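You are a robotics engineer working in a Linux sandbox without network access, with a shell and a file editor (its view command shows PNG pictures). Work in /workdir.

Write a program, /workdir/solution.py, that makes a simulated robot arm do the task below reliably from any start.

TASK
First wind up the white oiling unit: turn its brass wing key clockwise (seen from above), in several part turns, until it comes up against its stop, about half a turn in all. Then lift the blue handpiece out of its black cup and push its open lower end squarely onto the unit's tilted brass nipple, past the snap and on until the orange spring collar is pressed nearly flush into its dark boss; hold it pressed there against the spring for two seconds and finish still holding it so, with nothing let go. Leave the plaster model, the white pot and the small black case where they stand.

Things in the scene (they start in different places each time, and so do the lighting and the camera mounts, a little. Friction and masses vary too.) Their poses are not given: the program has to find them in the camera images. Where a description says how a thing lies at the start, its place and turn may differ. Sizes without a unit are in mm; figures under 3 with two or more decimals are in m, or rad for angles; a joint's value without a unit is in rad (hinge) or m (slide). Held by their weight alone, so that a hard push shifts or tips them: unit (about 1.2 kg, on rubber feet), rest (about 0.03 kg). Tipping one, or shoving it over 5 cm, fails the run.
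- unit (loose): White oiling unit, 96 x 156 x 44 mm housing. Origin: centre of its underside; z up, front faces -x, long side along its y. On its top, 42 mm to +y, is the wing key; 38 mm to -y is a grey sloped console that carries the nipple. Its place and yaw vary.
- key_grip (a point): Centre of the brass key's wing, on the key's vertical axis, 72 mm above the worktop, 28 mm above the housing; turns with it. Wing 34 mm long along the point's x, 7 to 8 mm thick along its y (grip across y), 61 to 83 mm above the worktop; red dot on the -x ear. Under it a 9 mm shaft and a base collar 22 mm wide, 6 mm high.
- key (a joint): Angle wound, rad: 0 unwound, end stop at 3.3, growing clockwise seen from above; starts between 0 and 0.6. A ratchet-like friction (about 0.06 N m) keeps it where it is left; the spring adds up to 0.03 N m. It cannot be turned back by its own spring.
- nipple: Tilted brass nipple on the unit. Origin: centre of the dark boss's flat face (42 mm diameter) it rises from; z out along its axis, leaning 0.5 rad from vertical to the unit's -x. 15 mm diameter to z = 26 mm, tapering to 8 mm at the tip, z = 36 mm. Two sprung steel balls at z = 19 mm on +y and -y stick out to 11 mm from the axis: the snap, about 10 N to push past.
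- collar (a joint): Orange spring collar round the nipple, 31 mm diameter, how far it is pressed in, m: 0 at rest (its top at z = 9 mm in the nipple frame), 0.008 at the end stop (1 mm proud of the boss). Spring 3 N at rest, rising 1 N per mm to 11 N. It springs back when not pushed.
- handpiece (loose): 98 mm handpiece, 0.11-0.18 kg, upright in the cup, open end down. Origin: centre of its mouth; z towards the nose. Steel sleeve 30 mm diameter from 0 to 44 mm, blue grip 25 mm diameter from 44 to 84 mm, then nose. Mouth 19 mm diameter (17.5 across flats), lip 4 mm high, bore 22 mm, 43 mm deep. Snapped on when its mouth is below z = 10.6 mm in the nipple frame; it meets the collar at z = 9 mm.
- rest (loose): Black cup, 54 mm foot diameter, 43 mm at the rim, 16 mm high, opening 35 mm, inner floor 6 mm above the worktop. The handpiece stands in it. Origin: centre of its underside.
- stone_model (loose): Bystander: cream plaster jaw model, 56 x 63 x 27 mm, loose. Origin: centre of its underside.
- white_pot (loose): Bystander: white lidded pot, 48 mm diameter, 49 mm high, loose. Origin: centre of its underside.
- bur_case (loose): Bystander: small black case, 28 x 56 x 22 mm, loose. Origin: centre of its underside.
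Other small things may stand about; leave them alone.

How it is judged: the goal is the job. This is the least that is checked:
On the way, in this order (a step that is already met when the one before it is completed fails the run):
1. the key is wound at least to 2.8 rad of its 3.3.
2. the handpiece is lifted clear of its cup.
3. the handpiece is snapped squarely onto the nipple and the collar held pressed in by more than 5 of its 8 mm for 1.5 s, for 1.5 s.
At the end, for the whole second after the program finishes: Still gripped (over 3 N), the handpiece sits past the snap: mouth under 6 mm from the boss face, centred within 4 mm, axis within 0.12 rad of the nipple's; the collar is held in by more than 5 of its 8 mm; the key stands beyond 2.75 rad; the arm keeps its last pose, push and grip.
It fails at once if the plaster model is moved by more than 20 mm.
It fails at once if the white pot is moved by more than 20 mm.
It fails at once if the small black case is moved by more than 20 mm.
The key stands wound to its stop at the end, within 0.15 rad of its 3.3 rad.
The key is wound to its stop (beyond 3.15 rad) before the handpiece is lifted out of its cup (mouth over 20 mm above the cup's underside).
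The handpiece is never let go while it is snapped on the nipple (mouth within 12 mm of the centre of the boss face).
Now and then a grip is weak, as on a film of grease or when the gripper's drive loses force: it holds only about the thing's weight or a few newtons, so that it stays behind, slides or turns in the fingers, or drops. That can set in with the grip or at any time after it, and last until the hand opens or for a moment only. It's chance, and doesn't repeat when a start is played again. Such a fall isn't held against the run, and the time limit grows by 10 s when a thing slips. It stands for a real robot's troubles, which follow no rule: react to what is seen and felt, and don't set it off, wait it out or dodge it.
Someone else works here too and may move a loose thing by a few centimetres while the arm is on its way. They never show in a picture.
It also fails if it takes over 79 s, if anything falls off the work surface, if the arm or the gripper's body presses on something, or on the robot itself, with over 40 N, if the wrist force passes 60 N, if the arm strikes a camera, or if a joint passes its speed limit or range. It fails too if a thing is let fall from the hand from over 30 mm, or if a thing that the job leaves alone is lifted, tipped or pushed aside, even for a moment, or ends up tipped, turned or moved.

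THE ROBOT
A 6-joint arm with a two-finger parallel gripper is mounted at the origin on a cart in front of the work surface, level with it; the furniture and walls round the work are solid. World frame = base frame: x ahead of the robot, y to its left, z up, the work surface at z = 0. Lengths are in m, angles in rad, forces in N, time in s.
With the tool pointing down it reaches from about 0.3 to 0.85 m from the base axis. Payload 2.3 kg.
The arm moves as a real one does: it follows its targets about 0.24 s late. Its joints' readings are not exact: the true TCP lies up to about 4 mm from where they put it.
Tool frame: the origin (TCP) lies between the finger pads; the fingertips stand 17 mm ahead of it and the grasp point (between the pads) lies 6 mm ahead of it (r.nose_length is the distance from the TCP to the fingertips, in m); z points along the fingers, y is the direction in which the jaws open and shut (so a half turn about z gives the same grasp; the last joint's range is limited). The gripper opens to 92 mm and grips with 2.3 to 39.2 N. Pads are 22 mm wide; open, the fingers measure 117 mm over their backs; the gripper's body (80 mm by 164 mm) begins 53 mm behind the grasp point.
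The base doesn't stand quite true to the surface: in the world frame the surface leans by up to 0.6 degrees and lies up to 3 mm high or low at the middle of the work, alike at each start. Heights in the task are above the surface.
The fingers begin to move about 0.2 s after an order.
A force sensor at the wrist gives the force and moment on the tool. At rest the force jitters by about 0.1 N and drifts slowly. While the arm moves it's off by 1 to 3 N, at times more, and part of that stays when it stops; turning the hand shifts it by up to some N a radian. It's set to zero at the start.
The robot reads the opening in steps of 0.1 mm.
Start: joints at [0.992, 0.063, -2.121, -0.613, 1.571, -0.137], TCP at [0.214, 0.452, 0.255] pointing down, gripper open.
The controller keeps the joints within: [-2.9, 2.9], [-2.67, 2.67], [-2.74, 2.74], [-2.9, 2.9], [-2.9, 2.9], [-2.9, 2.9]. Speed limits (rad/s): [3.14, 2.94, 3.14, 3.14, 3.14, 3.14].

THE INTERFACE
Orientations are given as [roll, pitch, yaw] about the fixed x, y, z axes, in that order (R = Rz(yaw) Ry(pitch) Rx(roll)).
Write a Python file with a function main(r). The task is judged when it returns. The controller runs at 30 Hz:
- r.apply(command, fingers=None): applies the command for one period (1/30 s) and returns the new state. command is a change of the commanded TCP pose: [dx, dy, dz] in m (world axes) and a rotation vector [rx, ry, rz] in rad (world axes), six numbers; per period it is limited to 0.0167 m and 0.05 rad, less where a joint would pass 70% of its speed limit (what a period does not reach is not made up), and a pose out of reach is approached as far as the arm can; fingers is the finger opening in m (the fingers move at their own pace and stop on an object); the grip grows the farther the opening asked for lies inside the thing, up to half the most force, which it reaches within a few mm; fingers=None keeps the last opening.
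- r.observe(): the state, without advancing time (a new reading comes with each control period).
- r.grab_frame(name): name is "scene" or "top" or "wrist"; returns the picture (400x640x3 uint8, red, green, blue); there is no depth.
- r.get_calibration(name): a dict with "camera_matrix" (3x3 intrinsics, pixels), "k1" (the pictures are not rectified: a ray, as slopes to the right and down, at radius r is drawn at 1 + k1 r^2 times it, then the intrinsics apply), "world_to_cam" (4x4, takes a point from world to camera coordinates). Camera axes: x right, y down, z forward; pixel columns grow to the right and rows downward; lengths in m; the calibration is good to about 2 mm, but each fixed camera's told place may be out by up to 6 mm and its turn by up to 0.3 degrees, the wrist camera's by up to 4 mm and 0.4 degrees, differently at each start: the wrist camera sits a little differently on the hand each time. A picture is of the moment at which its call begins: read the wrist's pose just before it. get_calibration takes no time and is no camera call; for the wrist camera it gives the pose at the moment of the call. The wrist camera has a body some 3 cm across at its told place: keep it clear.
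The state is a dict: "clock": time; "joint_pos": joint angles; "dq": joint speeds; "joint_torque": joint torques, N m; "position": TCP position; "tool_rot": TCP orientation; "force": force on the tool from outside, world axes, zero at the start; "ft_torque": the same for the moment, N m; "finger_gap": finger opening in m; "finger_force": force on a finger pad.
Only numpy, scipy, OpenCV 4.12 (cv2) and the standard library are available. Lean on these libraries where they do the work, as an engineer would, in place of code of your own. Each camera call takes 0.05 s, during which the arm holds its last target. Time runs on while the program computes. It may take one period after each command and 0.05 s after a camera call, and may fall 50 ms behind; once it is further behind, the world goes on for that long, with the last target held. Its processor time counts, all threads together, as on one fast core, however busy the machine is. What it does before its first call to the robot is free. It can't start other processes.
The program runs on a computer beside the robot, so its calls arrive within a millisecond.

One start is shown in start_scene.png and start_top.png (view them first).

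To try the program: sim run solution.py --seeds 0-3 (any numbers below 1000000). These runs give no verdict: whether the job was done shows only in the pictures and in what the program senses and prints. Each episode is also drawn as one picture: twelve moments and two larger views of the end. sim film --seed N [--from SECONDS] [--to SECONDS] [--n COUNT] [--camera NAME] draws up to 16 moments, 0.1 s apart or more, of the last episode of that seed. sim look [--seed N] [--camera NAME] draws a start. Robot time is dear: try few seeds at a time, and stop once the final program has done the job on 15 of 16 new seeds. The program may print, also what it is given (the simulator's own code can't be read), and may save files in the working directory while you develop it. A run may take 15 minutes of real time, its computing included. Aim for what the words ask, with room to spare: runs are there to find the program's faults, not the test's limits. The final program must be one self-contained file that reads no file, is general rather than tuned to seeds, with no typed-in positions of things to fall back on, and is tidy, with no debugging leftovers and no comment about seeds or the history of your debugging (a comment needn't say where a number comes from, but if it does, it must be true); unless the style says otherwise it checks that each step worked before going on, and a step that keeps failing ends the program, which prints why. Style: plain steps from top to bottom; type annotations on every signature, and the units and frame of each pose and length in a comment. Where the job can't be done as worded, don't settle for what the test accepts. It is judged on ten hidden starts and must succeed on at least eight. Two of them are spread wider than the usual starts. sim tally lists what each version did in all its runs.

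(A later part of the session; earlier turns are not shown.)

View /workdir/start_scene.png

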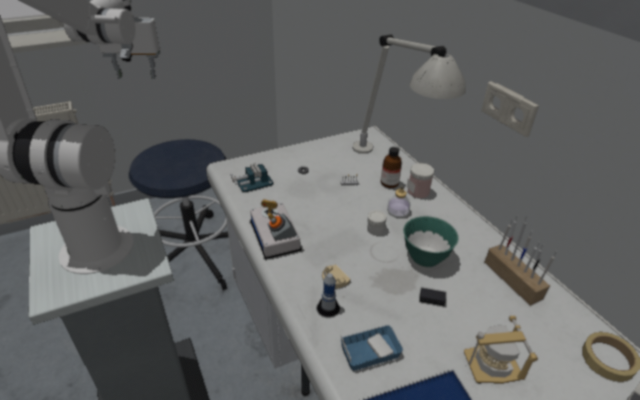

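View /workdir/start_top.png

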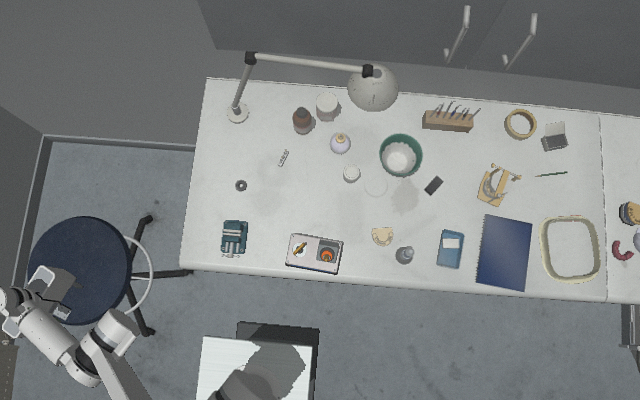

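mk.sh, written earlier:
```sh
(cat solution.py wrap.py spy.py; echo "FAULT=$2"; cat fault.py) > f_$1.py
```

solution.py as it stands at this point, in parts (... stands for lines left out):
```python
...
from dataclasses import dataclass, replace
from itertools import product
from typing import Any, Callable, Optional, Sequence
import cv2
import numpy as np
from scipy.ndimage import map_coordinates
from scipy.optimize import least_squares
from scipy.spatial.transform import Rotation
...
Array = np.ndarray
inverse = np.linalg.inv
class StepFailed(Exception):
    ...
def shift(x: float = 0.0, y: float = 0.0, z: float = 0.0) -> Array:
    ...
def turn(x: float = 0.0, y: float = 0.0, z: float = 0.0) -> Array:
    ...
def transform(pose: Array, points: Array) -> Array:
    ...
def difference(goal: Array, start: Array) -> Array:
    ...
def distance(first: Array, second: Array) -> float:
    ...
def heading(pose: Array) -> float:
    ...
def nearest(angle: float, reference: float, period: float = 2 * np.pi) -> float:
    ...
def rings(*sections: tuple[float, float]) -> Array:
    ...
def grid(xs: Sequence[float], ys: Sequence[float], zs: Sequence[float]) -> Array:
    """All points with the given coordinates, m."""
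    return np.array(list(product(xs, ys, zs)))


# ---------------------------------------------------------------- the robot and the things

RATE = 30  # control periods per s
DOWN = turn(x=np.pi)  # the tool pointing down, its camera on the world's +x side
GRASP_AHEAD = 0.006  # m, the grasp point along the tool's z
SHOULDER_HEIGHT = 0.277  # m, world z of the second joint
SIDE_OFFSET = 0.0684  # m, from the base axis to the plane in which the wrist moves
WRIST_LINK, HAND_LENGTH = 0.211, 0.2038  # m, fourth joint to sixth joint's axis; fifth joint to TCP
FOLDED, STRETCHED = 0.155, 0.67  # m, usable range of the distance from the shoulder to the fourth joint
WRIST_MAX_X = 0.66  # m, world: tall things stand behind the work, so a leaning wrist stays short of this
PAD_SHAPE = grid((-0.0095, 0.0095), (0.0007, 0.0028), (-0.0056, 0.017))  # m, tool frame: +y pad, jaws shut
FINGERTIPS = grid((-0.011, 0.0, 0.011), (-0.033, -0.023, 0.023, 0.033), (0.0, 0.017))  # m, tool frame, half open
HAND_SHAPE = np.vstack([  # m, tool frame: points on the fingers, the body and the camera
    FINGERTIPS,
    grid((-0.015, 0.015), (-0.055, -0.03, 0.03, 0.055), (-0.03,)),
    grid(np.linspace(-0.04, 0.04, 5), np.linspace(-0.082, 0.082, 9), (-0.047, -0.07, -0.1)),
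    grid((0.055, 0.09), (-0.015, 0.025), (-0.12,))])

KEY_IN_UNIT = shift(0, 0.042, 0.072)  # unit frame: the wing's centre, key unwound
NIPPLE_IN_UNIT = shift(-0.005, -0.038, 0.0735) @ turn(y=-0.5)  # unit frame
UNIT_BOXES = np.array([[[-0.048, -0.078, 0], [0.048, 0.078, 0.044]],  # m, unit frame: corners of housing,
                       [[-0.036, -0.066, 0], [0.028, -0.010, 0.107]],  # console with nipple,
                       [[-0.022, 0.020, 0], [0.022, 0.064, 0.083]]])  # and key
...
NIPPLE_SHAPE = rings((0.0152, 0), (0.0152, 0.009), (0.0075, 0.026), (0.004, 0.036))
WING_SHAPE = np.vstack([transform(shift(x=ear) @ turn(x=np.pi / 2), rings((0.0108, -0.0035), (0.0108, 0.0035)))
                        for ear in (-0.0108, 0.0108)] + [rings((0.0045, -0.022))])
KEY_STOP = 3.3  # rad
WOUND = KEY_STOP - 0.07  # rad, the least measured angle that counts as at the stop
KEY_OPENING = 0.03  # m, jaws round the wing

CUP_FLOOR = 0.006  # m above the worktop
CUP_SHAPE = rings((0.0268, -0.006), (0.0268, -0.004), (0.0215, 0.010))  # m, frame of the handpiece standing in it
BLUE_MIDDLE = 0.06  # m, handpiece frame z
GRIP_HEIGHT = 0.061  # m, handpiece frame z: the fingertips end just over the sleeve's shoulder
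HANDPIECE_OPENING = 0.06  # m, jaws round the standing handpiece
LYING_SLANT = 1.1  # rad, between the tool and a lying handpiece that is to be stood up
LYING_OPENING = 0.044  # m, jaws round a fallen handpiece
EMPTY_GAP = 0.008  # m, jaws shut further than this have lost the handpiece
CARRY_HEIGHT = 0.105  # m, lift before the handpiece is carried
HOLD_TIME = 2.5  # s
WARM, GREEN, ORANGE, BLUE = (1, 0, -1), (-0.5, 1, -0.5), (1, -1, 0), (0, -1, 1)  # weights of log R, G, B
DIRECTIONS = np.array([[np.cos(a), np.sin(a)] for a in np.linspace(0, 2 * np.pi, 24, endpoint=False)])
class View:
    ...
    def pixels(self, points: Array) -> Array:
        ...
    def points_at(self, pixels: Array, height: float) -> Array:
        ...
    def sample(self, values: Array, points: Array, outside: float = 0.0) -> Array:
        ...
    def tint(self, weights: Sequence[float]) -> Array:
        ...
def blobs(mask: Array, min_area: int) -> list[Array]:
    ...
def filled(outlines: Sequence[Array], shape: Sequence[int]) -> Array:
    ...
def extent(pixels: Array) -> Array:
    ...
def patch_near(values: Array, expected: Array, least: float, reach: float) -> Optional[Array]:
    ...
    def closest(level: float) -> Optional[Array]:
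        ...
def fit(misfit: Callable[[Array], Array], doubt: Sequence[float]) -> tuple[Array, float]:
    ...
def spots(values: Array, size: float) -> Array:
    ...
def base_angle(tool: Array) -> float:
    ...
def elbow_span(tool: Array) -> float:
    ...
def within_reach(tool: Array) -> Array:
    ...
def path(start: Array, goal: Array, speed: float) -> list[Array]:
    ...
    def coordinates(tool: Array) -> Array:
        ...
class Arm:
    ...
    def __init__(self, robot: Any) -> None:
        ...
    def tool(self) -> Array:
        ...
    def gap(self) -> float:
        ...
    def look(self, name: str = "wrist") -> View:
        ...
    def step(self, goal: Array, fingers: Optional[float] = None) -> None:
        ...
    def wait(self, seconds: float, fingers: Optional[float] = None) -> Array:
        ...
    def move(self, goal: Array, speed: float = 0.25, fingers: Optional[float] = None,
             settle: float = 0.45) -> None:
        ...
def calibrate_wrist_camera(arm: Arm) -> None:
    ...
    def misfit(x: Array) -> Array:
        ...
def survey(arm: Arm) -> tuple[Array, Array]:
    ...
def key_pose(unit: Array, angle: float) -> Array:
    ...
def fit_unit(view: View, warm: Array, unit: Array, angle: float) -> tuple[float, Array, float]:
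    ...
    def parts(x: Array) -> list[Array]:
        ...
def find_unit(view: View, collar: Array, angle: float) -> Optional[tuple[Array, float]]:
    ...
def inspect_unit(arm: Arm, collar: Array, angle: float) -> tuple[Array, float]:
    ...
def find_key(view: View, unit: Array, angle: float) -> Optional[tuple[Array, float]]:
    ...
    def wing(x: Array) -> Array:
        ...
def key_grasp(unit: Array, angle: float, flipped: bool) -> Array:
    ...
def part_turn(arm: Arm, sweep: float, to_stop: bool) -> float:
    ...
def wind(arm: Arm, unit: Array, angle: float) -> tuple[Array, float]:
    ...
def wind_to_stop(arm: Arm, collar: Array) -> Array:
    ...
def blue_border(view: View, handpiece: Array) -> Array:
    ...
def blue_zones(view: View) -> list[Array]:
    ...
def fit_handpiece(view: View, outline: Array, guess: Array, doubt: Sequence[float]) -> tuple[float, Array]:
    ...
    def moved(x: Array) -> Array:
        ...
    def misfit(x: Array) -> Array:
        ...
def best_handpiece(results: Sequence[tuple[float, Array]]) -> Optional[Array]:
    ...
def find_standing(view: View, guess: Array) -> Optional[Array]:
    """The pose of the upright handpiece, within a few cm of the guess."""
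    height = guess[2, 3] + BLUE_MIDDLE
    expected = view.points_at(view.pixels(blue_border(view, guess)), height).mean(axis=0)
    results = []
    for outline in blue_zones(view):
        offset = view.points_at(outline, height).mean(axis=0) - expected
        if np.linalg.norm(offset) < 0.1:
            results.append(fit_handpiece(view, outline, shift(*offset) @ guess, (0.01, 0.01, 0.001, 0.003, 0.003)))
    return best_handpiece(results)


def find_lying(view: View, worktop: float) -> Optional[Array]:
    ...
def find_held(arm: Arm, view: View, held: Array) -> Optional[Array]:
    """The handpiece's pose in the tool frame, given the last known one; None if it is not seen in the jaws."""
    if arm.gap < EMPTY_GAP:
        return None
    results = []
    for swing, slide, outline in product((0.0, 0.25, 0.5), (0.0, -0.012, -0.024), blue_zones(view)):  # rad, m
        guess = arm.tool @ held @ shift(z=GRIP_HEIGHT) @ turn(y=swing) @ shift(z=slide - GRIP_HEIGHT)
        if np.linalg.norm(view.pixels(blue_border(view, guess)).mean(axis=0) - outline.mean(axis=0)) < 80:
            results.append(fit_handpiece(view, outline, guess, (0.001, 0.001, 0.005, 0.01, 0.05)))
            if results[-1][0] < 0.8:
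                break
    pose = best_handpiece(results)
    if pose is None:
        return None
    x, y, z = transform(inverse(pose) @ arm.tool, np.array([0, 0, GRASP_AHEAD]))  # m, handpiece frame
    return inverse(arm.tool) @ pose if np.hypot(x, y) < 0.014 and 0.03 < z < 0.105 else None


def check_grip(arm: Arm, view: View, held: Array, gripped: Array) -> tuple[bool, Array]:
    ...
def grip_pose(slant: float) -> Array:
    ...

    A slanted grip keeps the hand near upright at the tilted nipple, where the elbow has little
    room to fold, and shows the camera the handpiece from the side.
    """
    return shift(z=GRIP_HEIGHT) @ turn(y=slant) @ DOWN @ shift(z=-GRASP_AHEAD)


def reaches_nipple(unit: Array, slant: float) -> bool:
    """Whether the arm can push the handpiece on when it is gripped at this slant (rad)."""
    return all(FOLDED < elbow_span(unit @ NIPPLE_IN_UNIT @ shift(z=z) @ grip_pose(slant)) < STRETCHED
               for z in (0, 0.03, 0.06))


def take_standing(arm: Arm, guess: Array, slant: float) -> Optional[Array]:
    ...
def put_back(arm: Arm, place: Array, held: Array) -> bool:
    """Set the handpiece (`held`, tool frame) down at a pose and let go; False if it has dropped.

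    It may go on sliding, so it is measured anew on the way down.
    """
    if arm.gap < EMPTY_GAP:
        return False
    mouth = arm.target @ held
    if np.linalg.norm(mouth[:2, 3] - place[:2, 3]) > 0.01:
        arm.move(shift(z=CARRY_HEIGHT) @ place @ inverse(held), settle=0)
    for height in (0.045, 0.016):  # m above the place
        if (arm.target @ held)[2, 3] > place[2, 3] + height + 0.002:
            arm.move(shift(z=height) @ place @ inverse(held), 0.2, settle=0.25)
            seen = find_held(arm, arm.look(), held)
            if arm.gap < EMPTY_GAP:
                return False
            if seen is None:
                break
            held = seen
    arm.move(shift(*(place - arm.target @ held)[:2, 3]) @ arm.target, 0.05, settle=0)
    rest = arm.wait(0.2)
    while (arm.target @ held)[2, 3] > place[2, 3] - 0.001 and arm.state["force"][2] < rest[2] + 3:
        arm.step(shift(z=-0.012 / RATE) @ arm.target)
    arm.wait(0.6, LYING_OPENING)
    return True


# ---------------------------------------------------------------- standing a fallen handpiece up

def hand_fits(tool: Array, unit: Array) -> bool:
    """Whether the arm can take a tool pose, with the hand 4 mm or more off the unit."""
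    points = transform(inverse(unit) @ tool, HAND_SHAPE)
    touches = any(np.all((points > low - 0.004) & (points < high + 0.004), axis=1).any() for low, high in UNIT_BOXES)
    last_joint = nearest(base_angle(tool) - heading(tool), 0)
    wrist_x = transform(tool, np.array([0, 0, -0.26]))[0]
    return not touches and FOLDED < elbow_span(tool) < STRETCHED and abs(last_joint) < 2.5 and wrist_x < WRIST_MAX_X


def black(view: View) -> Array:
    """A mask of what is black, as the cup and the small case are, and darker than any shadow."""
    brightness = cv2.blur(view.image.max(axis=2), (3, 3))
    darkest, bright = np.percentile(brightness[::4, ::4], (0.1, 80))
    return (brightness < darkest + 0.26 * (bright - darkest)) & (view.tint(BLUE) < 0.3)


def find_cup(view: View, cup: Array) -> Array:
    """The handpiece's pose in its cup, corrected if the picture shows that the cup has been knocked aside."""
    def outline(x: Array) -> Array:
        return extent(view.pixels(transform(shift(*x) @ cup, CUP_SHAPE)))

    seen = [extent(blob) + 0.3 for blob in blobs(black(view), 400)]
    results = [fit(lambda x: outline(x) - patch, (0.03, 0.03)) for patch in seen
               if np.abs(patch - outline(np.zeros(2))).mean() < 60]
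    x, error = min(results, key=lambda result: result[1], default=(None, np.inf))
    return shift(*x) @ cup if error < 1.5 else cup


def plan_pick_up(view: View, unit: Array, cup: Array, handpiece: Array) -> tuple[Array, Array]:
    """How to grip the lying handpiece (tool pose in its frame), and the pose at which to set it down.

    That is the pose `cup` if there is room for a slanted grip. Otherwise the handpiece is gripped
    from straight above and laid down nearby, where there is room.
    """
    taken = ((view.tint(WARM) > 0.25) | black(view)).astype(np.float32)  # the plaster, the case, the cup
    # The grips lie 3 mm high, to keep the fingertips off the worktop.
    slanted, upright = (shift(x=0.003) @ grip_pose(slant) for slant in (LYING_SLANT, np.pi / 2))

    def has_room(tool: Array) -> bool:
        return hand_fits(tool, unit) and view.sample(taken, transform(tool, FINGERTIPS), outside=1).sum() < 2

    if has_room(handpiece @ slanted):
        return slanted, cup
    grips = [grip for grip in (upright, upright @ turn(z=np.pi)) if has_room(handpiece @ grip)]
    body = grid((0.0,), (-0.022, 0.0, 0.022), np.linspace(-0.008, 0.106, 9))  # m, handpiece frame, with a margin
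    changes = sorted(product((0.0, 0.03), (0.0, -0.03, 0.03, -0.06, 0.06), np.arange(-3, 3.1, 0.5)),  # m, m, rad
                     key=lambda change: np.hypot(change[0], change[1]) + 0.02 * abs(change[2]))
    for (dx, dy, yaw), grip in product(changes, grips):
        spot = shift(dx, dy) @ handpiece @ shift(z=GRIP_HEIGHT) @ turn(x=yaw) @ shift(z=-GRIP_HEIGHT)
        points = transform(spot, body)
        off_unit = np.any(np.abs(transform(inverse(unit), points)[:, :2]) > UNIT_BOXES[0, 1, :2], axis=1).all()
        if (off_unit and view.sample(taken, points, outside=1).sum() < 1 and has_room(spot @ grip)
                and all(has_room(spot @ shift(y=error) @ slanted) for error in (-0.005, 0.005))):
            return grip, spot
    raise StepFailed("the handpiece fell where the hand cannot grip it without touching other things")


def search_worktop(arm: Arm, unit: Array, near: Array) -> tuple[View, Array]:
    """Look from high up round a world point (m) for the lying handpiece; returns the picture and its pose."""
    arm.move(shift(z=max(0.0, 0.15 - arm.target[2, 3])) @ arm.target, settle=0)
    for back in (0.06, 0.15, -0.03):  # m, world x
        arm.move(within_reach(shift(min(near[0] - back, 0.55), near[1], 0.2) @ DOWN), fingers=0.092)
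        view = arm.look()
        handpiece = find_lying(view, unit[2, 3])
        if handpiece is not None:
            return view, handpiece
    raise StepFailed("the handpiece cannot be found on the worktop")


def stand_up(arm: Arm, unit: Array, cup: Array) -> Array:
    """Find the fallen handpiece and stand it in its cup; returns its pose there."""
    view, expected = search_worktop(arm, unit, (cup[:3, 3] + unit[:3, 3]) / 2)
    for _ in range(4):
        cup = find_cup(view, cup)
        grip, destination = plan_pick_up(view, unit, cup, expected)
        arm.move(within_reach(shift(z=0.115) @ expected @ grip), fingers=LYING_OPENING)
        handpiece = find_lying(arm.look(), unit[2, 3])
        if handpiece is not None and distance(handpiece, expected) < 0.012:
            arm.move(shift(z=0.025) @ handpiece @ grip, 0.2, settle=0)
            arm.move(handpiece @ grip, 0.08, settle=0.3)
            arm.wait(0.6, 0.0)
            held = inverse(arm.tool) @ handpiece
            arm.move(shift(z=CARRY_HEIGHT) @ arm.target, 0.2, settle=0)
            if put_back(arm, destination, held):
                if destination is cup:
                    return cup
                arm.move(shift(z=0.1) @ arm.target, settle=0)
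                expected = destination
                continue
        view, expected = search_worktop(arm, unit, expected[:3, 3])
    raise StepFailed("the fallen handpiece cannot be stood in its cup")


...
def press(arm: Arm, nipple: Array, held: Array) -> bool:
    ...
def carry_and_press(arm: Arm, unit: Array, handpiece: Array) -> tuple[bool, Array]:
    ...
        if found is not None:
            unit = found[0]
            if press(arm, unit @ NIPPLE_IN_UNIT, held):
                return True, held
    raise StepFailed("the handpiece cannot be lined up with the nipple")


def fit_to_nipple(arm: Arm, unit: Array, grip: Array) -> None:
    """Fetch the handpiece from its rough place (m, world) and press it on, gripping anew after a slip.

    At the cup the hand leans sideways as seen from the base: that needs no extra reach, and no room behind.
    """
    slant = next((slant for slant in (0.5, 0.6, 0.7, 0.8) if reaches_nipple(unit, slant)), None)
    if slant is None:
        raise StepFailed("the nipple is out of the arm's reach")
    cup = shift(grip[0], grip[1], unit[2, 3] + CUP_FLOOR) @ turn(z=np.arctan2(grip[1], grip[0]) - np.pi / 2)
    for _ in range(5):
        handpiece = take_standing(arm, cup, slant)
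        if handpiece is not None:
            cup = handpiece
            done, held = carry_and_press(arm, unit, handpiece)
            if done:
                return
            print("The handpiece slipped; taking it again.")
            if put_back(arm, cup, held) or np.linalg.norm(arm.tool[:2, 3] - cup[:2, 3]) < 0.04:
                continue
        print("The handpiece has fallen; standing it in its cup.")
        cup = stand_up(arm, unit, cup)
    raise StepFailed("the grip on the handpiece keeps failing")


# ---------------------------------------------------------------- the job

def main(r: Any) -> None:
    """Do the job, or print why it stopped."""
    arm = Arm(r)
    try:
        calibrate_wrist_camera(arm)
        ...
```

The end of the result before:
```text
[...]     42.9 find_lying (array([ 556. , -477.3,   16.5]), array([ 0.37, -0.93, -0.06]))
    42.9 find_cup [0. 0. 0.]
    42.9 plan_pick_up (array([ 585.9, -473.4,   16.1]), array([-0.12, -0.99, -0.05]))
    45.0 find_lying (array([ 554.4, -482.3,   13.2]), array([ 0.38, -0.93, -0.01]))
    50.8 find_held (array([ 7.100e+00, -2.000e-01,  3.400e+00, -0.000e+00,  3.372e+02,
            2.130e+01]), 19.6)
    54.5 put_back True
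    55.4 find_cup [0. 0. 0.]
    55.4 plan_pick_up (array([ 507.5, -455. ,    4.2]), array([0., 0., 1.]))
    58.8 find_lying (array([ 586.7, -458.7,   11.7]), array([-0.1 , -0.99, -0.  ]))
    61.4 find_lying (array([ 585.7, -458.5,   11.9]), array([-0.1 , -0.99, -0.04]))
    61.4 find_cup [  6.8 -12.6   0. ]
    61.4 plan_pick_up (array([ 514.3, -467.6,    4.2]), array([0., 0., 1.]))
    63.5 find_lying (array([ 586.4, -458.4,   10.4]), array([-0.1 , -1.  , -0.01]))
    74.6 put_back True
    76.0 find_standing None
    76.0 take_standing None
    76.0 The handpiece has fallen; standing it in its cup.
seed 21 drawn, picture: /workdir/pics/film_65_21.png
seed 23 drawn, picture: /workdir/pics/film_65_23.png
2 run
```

```bash
cd /workdir; sim film --seed 23 --from 23.5 --to 28.5 --n 8 --camera wrist; sim film --seed 21 --from 71 --to 76 --n 8 --camera wrist;  sim film --seed 21 --from 14.5 --to 40 --n 8 --camera wrist; python3 -c "
import cv2,numpy as np
cv2.imwrite('m.png',np.vstack([cv2.imread(f) for f in ('pics/part_2_23.png','pics/part_3_21.png','pics/part_4_21.png')]))"
```

View /workdir/m.png

```text
picture: /workdir/pics/part_2_23.png
picture: /workdir/pics/part_3_21.png
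picture: /workdir/pics/part_4_21.png
```

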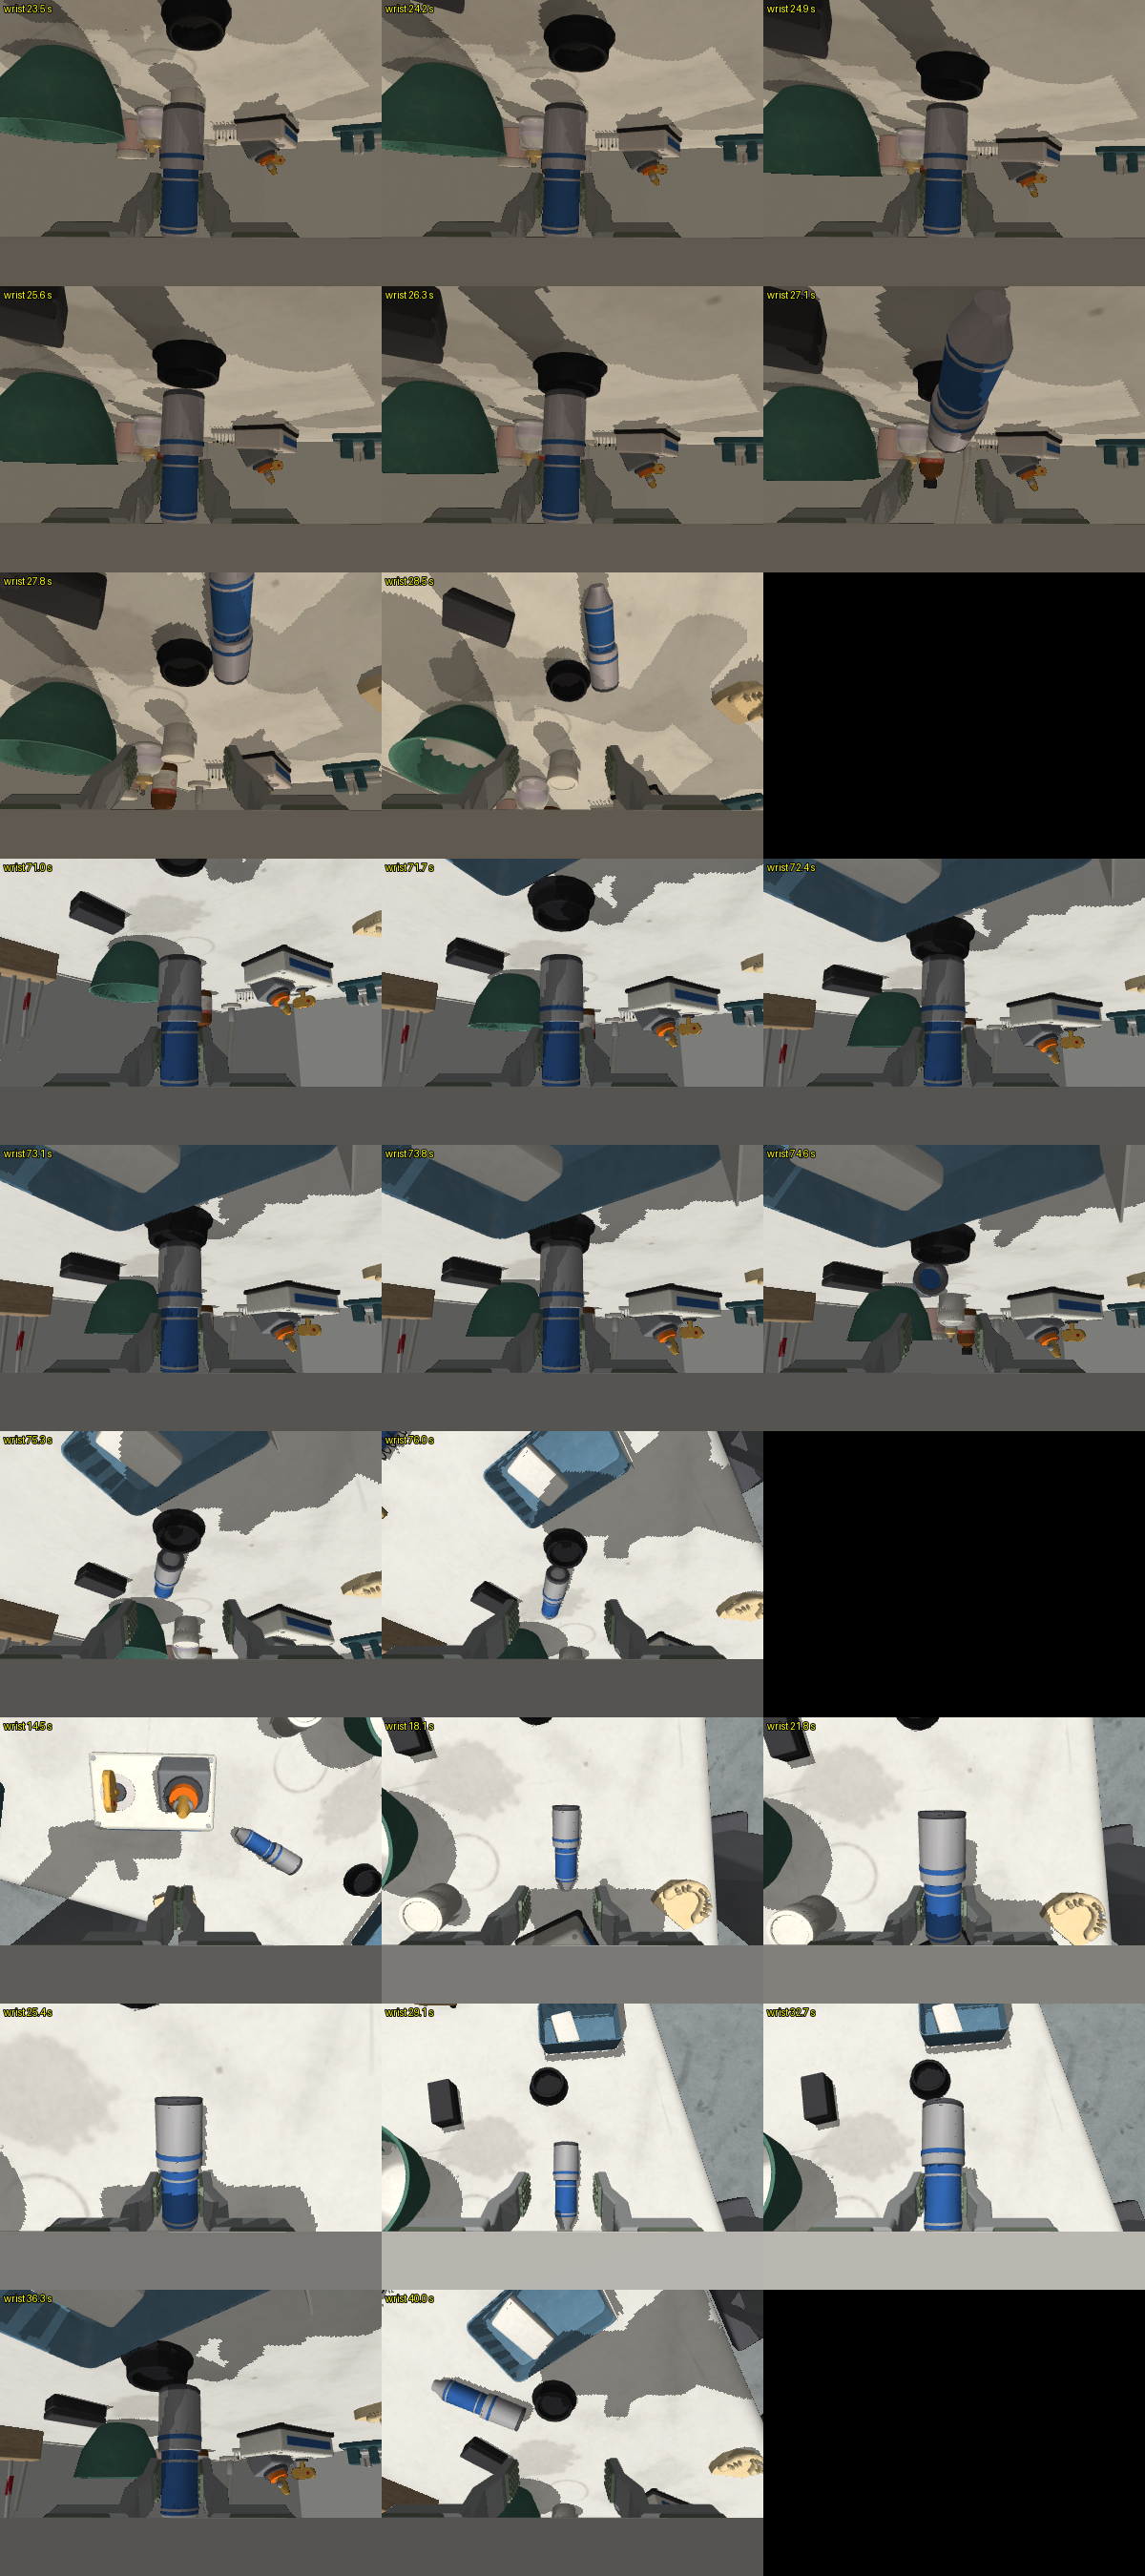

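```bash
cd /workdir; python3 - <<'E'
s=open('solution.py').read()
def rep(a,b,n=1):
    global s
    assert s.count(a)==n,(a,s.count(a)); s=s.replace(a,b)
def swap(a,b,new):
    global s
    i=s.index(a); j=s.index(b,i); s=s[:i]+new+s[j:]
swap('CUP_SHAPE =','BLUE_MIDDLE','')
swap('WRIST_MAX_X =','PAD_SHAPE','WORK_DEPTH = 0.66  # m, world x: tall things stand behind the work, so a low or leaning hand stays short of this\n')
rep("(-0.015, 0.025), (-0.12,))])","(-0.015, 0.025), (-0.12,)),\n    [[0, 0, -0.26]]])")
rep("points on the fingers, the body and the camera","points on the fingers, the body, the camera and the wrist")
swap('def hand_fits(','def search_worktop','''def hand_fits(tool: Array, unit: Array) -> bool:
    """Whether the arm can take a tool pose, with the hand 4 mm or more off the unit."""
    hand = transform(tool, HAND_SHAPE)
    points = transform(inverse(unit), hand)
    touches = any(np.all((points > low - 0.004) & (points < high + 0.004), axis=1).any() for low, high in UNIT_BOXES)
    last_joint = nearest(base_angle(tool) - heading(tool), 0)
    return (not touches and hand[:, 0].max() < WORK_DEPTH
            and FOLDED < elbow_span(tool) < STRETCHED and abs(last_joint) < 2.5)


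def clutter(view: View) -> Array:
    """A map that is 1 where the picture is cream, like the plaster, or black, like the cup and the case."""
    brightness = cv2.blur(view.image.max(axis=2), (3, 3))
    darkest, bright = np.percentile(brightness[::4, ::4], (0.1, 80))
    black = (brightness < darkest + 0.26 * (bright - darkest)) & (view.tint(BLUE) < 0.3)
    return (black | (view.tint(WARM) > 0.25)).astype(np.float32)


def plan_pick_up(view: View, unit: Array, handpiece: Array, slant: float) -> tuple[Array, Array]:
    """How to grip the lying handpiece (tool pose in its frame), and the pose at which to set it down.

    If there is room for a slanted grip, it is stood on a free spot where it can be taken at `slant`
    (rad). Otherwise it is gripped from straight above and laid down nearby, where there is room.
    """
    taken = clutter(view)
    # These grips lie 3 mm high, to keep the fingertips off the worktop.
    slanted, upright = (shift(x=0.003) @ grip_pose(angle) for angle in (LYING_SLANT, np.pi / 2))
    offsets = sorted(product((0.0, 0.03, -0.03, -0.06), (0.0, -0.03, 0.03, -0.06, 0.06, -0.09)),
                     key=lambda offset: np.hypot(*offset))  # m, world x and y

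    def is_free(points: Array) -> bool:
        beside_unit = np.any(np.abs(transform(inverse(unit), points)[:, :2]) > UNIT_BOXES[0, 1, :2], axis=1)
        return bool(beside_unit.all() and view.sample(taken, points, outside=1).sum() < 1)

    def has_room(tool: Array) -> bool:
        return hand_fits(tool, unit) and is_free(transform(tool, FINGERTIPS))

    if has_room(handpiece @ slanted):
        x, y, _ = transform(handpiece, np.array([0, 0, 0.03]))
        for dx, dy in offsets:
            spot = standing_pose(x + dx, y + dy, unit[2, 3])
            if (is_free(transform(spot, rings((0.024, 0), (0.012, 0))))
                    and hand_fits(spot @ slanted, unit) and hand_fits(spot @ grip_pose(slant), unit)):
                return slanted, spot

    grips = [grip for grip in (upright, upright @ turn(z=np.pi)) if has_room(handpiece @ grip)]
    body = grid((0.0,), (-0.022, 0.0, 0.022), np.linspace(-0.008, 0.106, 9))  # m, handpiece frame, with a margin
    for (dx, dy), yaw, grip in product(offsets, sorted(np.arange(-3, 3.1, 0.5), key=abs), grips):
        spot = shift(dx, dy) @ handpiece @ shift(z=GRIP_HEIGHT) @ turn(x=yaw) @ shift(z=-GRIP_HEIGHT)
        if (is_free(transform(spot, body)) and has_room(spot @ grip)
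                and all(has_room(spot @ shift(y=error) @ slanted) for error in (-0.005, 0.005))):
            return grip, spot
    raise StepFailed("the handpiece fell where the hand cannot grip it without touching other things")


''')
swap('def stand_up(','        arm.move(within_reach(shift(z=0.115)','''def stand_up(arm: Arm, unit: Array, origin: Array, slant: float) -> Array:
    """Find the handpiece, fallen between its former pose and the unit, and stand it up; returns its pose."""
    view, expected = search_worktop(arm, unit, (origin[:3, 3] + unit[:3, 3]) / 2)
    for _ in range(4):
        grip, destination = plan_pick_up(view, unit, expected, slant)
''')
rep('''                if destination is cup:
                    return cup
''','''                if destination[2, 2] > 0.9:
                    return destination
''')
rep("cannot be stood in its cup","cannot be stood up")
rep('''def reaches_nipple(''','''def standing_pose(x: float, y: float, z: float) -> Array:
    """The pose of the upright handpiece with its mouth at a world point (m).

    Its x axis, to which the hand leans, points sideways as seen from the base: that needs
    no extra reach, and no room behind.
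    """
    return shift(x, y, z) @ turn(z=np.arctan2(y, x) - np.pi / 2)


def reaches_nipple(''')
swap('def fit_to_nipple(','# ---------------------------------------------------------------- the job','''def fit_to_nipple(arm: Arm, unit: Array, grip: Array) -> None:
    """Fetch the handpiece from its rough place (m, world) and press it on, gripping anew after a slip."""
    slant = next((slant for slant in (0.5, 0.6, 0.7, 0.8) if reaches_nipple(unit, slant)), None)
    if slant is None:
        raise StepFailed("the nipple is out of the arm's reach")
    place = standing_pose(grip[0], grip[1], unit[2, 3] + CUP_FLOOR)
    for _ in range(5):
        handpiece = take_standing(arm, place, slant)
        if handpiece is not None:
            place = handpiece
            done, held = carry_and_press(arm, unit, handpiece)
            if done:
                return
            print("The handpiece slipped; taking it again.")
            if put_back(arm, place, held) or np.linalg.norm(arm.tool[:2, 3] - place[:2, 3]) < 0.04:
                continue
        print("The handpiece has fallen; standing it up.")
        place = stand_up(arm, unit, place, slant)
    raise StepFailed("the grip on the handpiece keeps failing")


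''')
rep('''    x, y, z = transform(inverse(pose) @ arm.tool, np.array([0, 0, GRASP_AHEAD]))  # m, handpiece frame
    return inverse(arm.tool) @ pose if np.hypot(x, y) < 0.014 and 0.03 < z < 0.105 else None
''','''    seen = inverse(arm.tool) @ pose
    x, y, z = transform(inverse(seen), np.array([0, 0, GRASP_AHEAD]))  # m, the grasp point in the handpiece's frame
    between_pads = np.hypot(x, y) < 0.014 and 0.03 < z < 0.105
    return seen if between_pads and seen[:3, 2] @ held[:3, 2] > np.cos(0.7) else None
''')
rep("> place[2, 3] - 0.001","> place[2, 3] - 0.003")
open('solution.py','w').write(s)
E
sed -i "s/;_spy('find_cup'.*//" spy.py
python3 -c "
import pickle,numpy as np
np.set_printoptions(precision=4,suppress=True,linewidth=200)
log,tr=pickle.load(open(f'd/r_032.pkl','rb'))
for s in tr[::5]:
    if 60<s['clock']: print(round(s['clock'],2),s['position'],s['force'].round(1),(s['cmd'][:3]*30000).round(1))
"
sh mk.sh drop "('hp',3.2,.4,.03)"; sim run f_drop.py --seeds 23,21
```

```text
60.02 [ 0.5572 -0.0331  0.1636] [-5.4 -0.9  6.6] [ 5.3  0.2 -9.7]
60.18 [ 0.5578 -0.0331  0.1635] [-6.8 -0.8  9.2] [ 5.3  0.2 -9.7]
60.35 [ 0.5588 -0.0331  0.1622] [ 1.7 -1.6  1.9] [ 6.   0.2 -9.3]
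60.52 [ 0.5596 -0.0331  0.1603] [ 2.1 -2.2  2.7] [ 6.9  0.2 -8.8]
60.73 [ 0.5603 -0.033   0.1578] [ 2.1 -3.   2.6] [ 6.9 -0.  -8.8]
60.9 [ 0.5612 -0.033   0.1566] [ 2.1 -3.   2.7] [ 7.  -0.2 -8.7]
61.07 [ 0.5621 -0.033   0.1551] [ 1.9 -3.3  2.6] [ 6.8 -0.5 -8.8]
61.23 [ 0.5631 -0.033   0.1534] [ 2.9 -4.1  1.2] [ 6.9 -0.8 -8.8]
61.45 [ 0.5645 -0.0333  0.1518] [-0.7 -5.1  4.9] [ 6.4 -1.2 -9.1]
61.62 [ 0.5654 -0.0334  0.1506] [-0.2 -4.3  4.2] [ 6.  -1.3 -9.3]
61.78 [ 0.5665 -0.0332  0.149 ] [ 1.6 -4.1  2.2] [ 6.4 -0.9 -9. ]
61.95 [ 0.5674 -0.0333  0.1473] [ 1.9 -3.8  1.6] [ 6.4 -0.8 -9.1]
62.17 [ 0.5686 -0.0335  0.1452] [ 2.9 -3.4 -1.1] [ 6.4 -0.5 -9.1]
62.33 [ 0.5693 -0.0336  0.1438] [ 2.8 -4.6 -3. ] [ 6.  -1.  -9.3]
62.5 [ 0.5702 -0.0336  0.1424] [ 1.2 -2.1 -1.4] [ 5.4 -0.4 -9.6]
62.67 [ 0.5713 -0.0335  0.1411] [-0.3 -1.2 -0.8] [ 5.3  0.2 -9.7]
62.88 [ 0.5727 -0.0337  0.1395] [-3.2 -0.6  2.4] [ 5.3  0.2 -9.7]
63.05 [ 0.5736 -0.0339  0.1383] [-4.1 -0.4  3.7] [ 5.3  0.2 -9.7]
63.22 [ 0.5745 -0.034   0.1369] [-4.6 -0.5  5. ] [ 5.3  0.2 -9.7]
63.38 [ 0.5754 -0.034   0.1354] [-5.8 -0.6  6.5] [ 5.3  0.2 -9.7]
63.6 [ 0.5769 -0.0342  0.1342] [-14.5  -0.4  18.8] [ 0.2  0.  -0.7]
63.77 [ 0.5778 -0.0344  0.1345] [-17.4  -0.3  23. ] [-0.7 -0.  -0. ]
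63.93 [ 0.5781 -0.0345  0.1346] [-18.2  -0.3  24.1] [-1.2 -0.   0.5]
64.1 [ 0.5781 -0.0345  0.1346] [-18.2  -0.3  23.8] [-1.3 -0.   0.4]
64.32 [ 0.5781 -0.0345  0.1346] [-17.9  -0.2  23.6] [-1.3 -0.   0.4]
64.48 [ 0.5782 -0.0345  0.1346] [-17.9  -0.2  23.4] [-1.6 -0.1  0.9]
64.65 [ 0.5782 -0.0345  0.1347] [-17.3  -0.2  22.6] [-1.5 -0.1  0.9]
64.82 [ 0.5778 -0.0344  0.1346] [-15.7  -0.5  20.6] [-0.3 -0.  -0.9]
65.03 [ 0.5777 -0.0344  0.1345] [-14.8  -0.6  19.8] [ 1.1  0.  -2.8]
65.2 [ 0.5777 -0.0344  0.1346] [-14.8  -0.4  19.5] [-0.4 -0.  -0.2]
65.37 [ 0.5778 -0.0344  0.1346] [-14.8  -0.4  19.3] [-0.5 -0.  -0.3]
65.53 [ 0.5778 -0.0344  0.1346] [-14.9  -0.4  19.1] [-0.5 -0.  -0.3]
65.75 [ 0.5778 -0.0344  0.1346] [-15.   -0.5  19.5] [-0.5 -0.  -0.3]
65.92 [ 0.5777 -0.0344  0.1346] [-15.1  -0.4  19.7] [-0.5 -0.  -0.3]
66.08 [ 0.5777 -0.0344  0.1345] [-14.9  -0.4  19.9] [-0.4 -0.  -0.2]
seed 23: ran (47.38 s, 0.07 s of it while the program computed)
  peaks (forces smoothed over 0.04 s; joint_speed as a share of its limit): {'wrist_N': 12.92, 'joint_speed': 0.65}; upsets: ['unit was moved 27 mm at 1.8 s']
  printed:
    3.0 find_unit ([608.2, 5.0, -2.1], 0.03, 0.502)
    3.0 The key is wound to its stop.
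    8.5 take_standing [ 564.9 -363.5    4.1]
    11.0 FAULT on
    13.4 find_held None gap 0.0004
    13.4 The handpiece slipped; taking it again.
    13.4 put_back False
    13.4 The handpiece has fallen; standing it up.
    15.4 find_lying (array([ 526.6, -282.4,   12.2]), array([-0.95,  0.3 , -0.02]))
    15.4 plan_pick_up (array([ 498. , -273.4,   -2.1]), array([0., 0., 1.]))
    16.9 find_lying (array([ 527.6, -282.6,   12.3]), array([-0.95,  0.3 , -0.01]))
    23.8 find_held (array([ 1.4, -6.5,  1. , -3.1, 37.8,  5. ]), 19.3)
    27.4 put_back True
    31.9 take_standing [ 503.1 -267.1   -1.2]
    36.8 find_unit ([607.8, 5.2, -3.0], 0.03, 3.635)
    46.0 press (True, [3.5, 0.4, 3.6], [0.05, -0.005], [-3.4, 0.3, 11.7], 19.6)
    46.0 The handpiece is held pressed on the nipple.
    46.0 d/r_033.pkl
seed 21: ran (70.43 s, 0.07 s of it while the program computed)
  peaks (forces smoothed over 0.04 s; joint_speed as a share of its limit): {'wrist_N': 12.97, 'joint_speed': 0.46}
  printed:
    3.3 find_unit ([543.5, -139.1, -1.4], 0.31, 0.019)
    3.3 The key is wound to its stop.
    8.8 take_standing [ 507.5 -455.     4.2]
    11.4 FAULT on
    14.0 find_held None gap 0.0004
    14.0 The handpiece slipped; taking it again.
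    14.0 put_back False
    14.0 The handpiece has fallen; standing it up.
    15.8 find_lying (array([ 506.9, -353.7,   11.9]), array([ 0.2 ,  0.98, -0.01]))
    15.8 plan_pick_up (array([ 564.8, -253.5,   10.8]), array([-0.75, -0.66,  0.01]))
    18.1 find_lying (array([ 507. , -355. ,   17.1]), array([ 0.2 ,  0.98, -0.07]))
    21.8 put_back False
    24.5 find_lying (array([ 506. , -353.8,   14.9]), array([ 0.2 ,  0.98, -0.04]))
    24.5 plan_pick_up (array([ 563.6, -253.5,   10.3]), array([-0.75, -0.67,  0.03]))
    26.8 find_lying (array([ 507.3, -354.6,   16. ]), array([ 0.19,  0.98, -0.07]))
    37.4 put_back True
    38.2 plan_pick_up (array([ 541.3, -273.5,   -1.4]), array([0., 0., 1.]))
    39.6 find_lying (array([ 566.1, -256.2,   12.1]), array([-0.77, -0.64, -0.01]))
    50.7 put_back True
    55.0 take_standing [ 541.1 -275.3   -1.2]
    60.0 find_unit ([542.9, -138.6, -2.2], 0.32, 3.168)
    69.0 press (True, [0.7, -1.0, 3.0], [0.006, 0.005], [-1.3, 1.2, 12.7], 19.6)
    69.0 The handpiece is held pressed on the nipple.
    69.0 d/r_034.pkl
seed 21 drawn, picture: /workdir/pics/film_67_21.png
seed 23 drawn, picture: /workdir/pics/film_67_23.png
2 run
```

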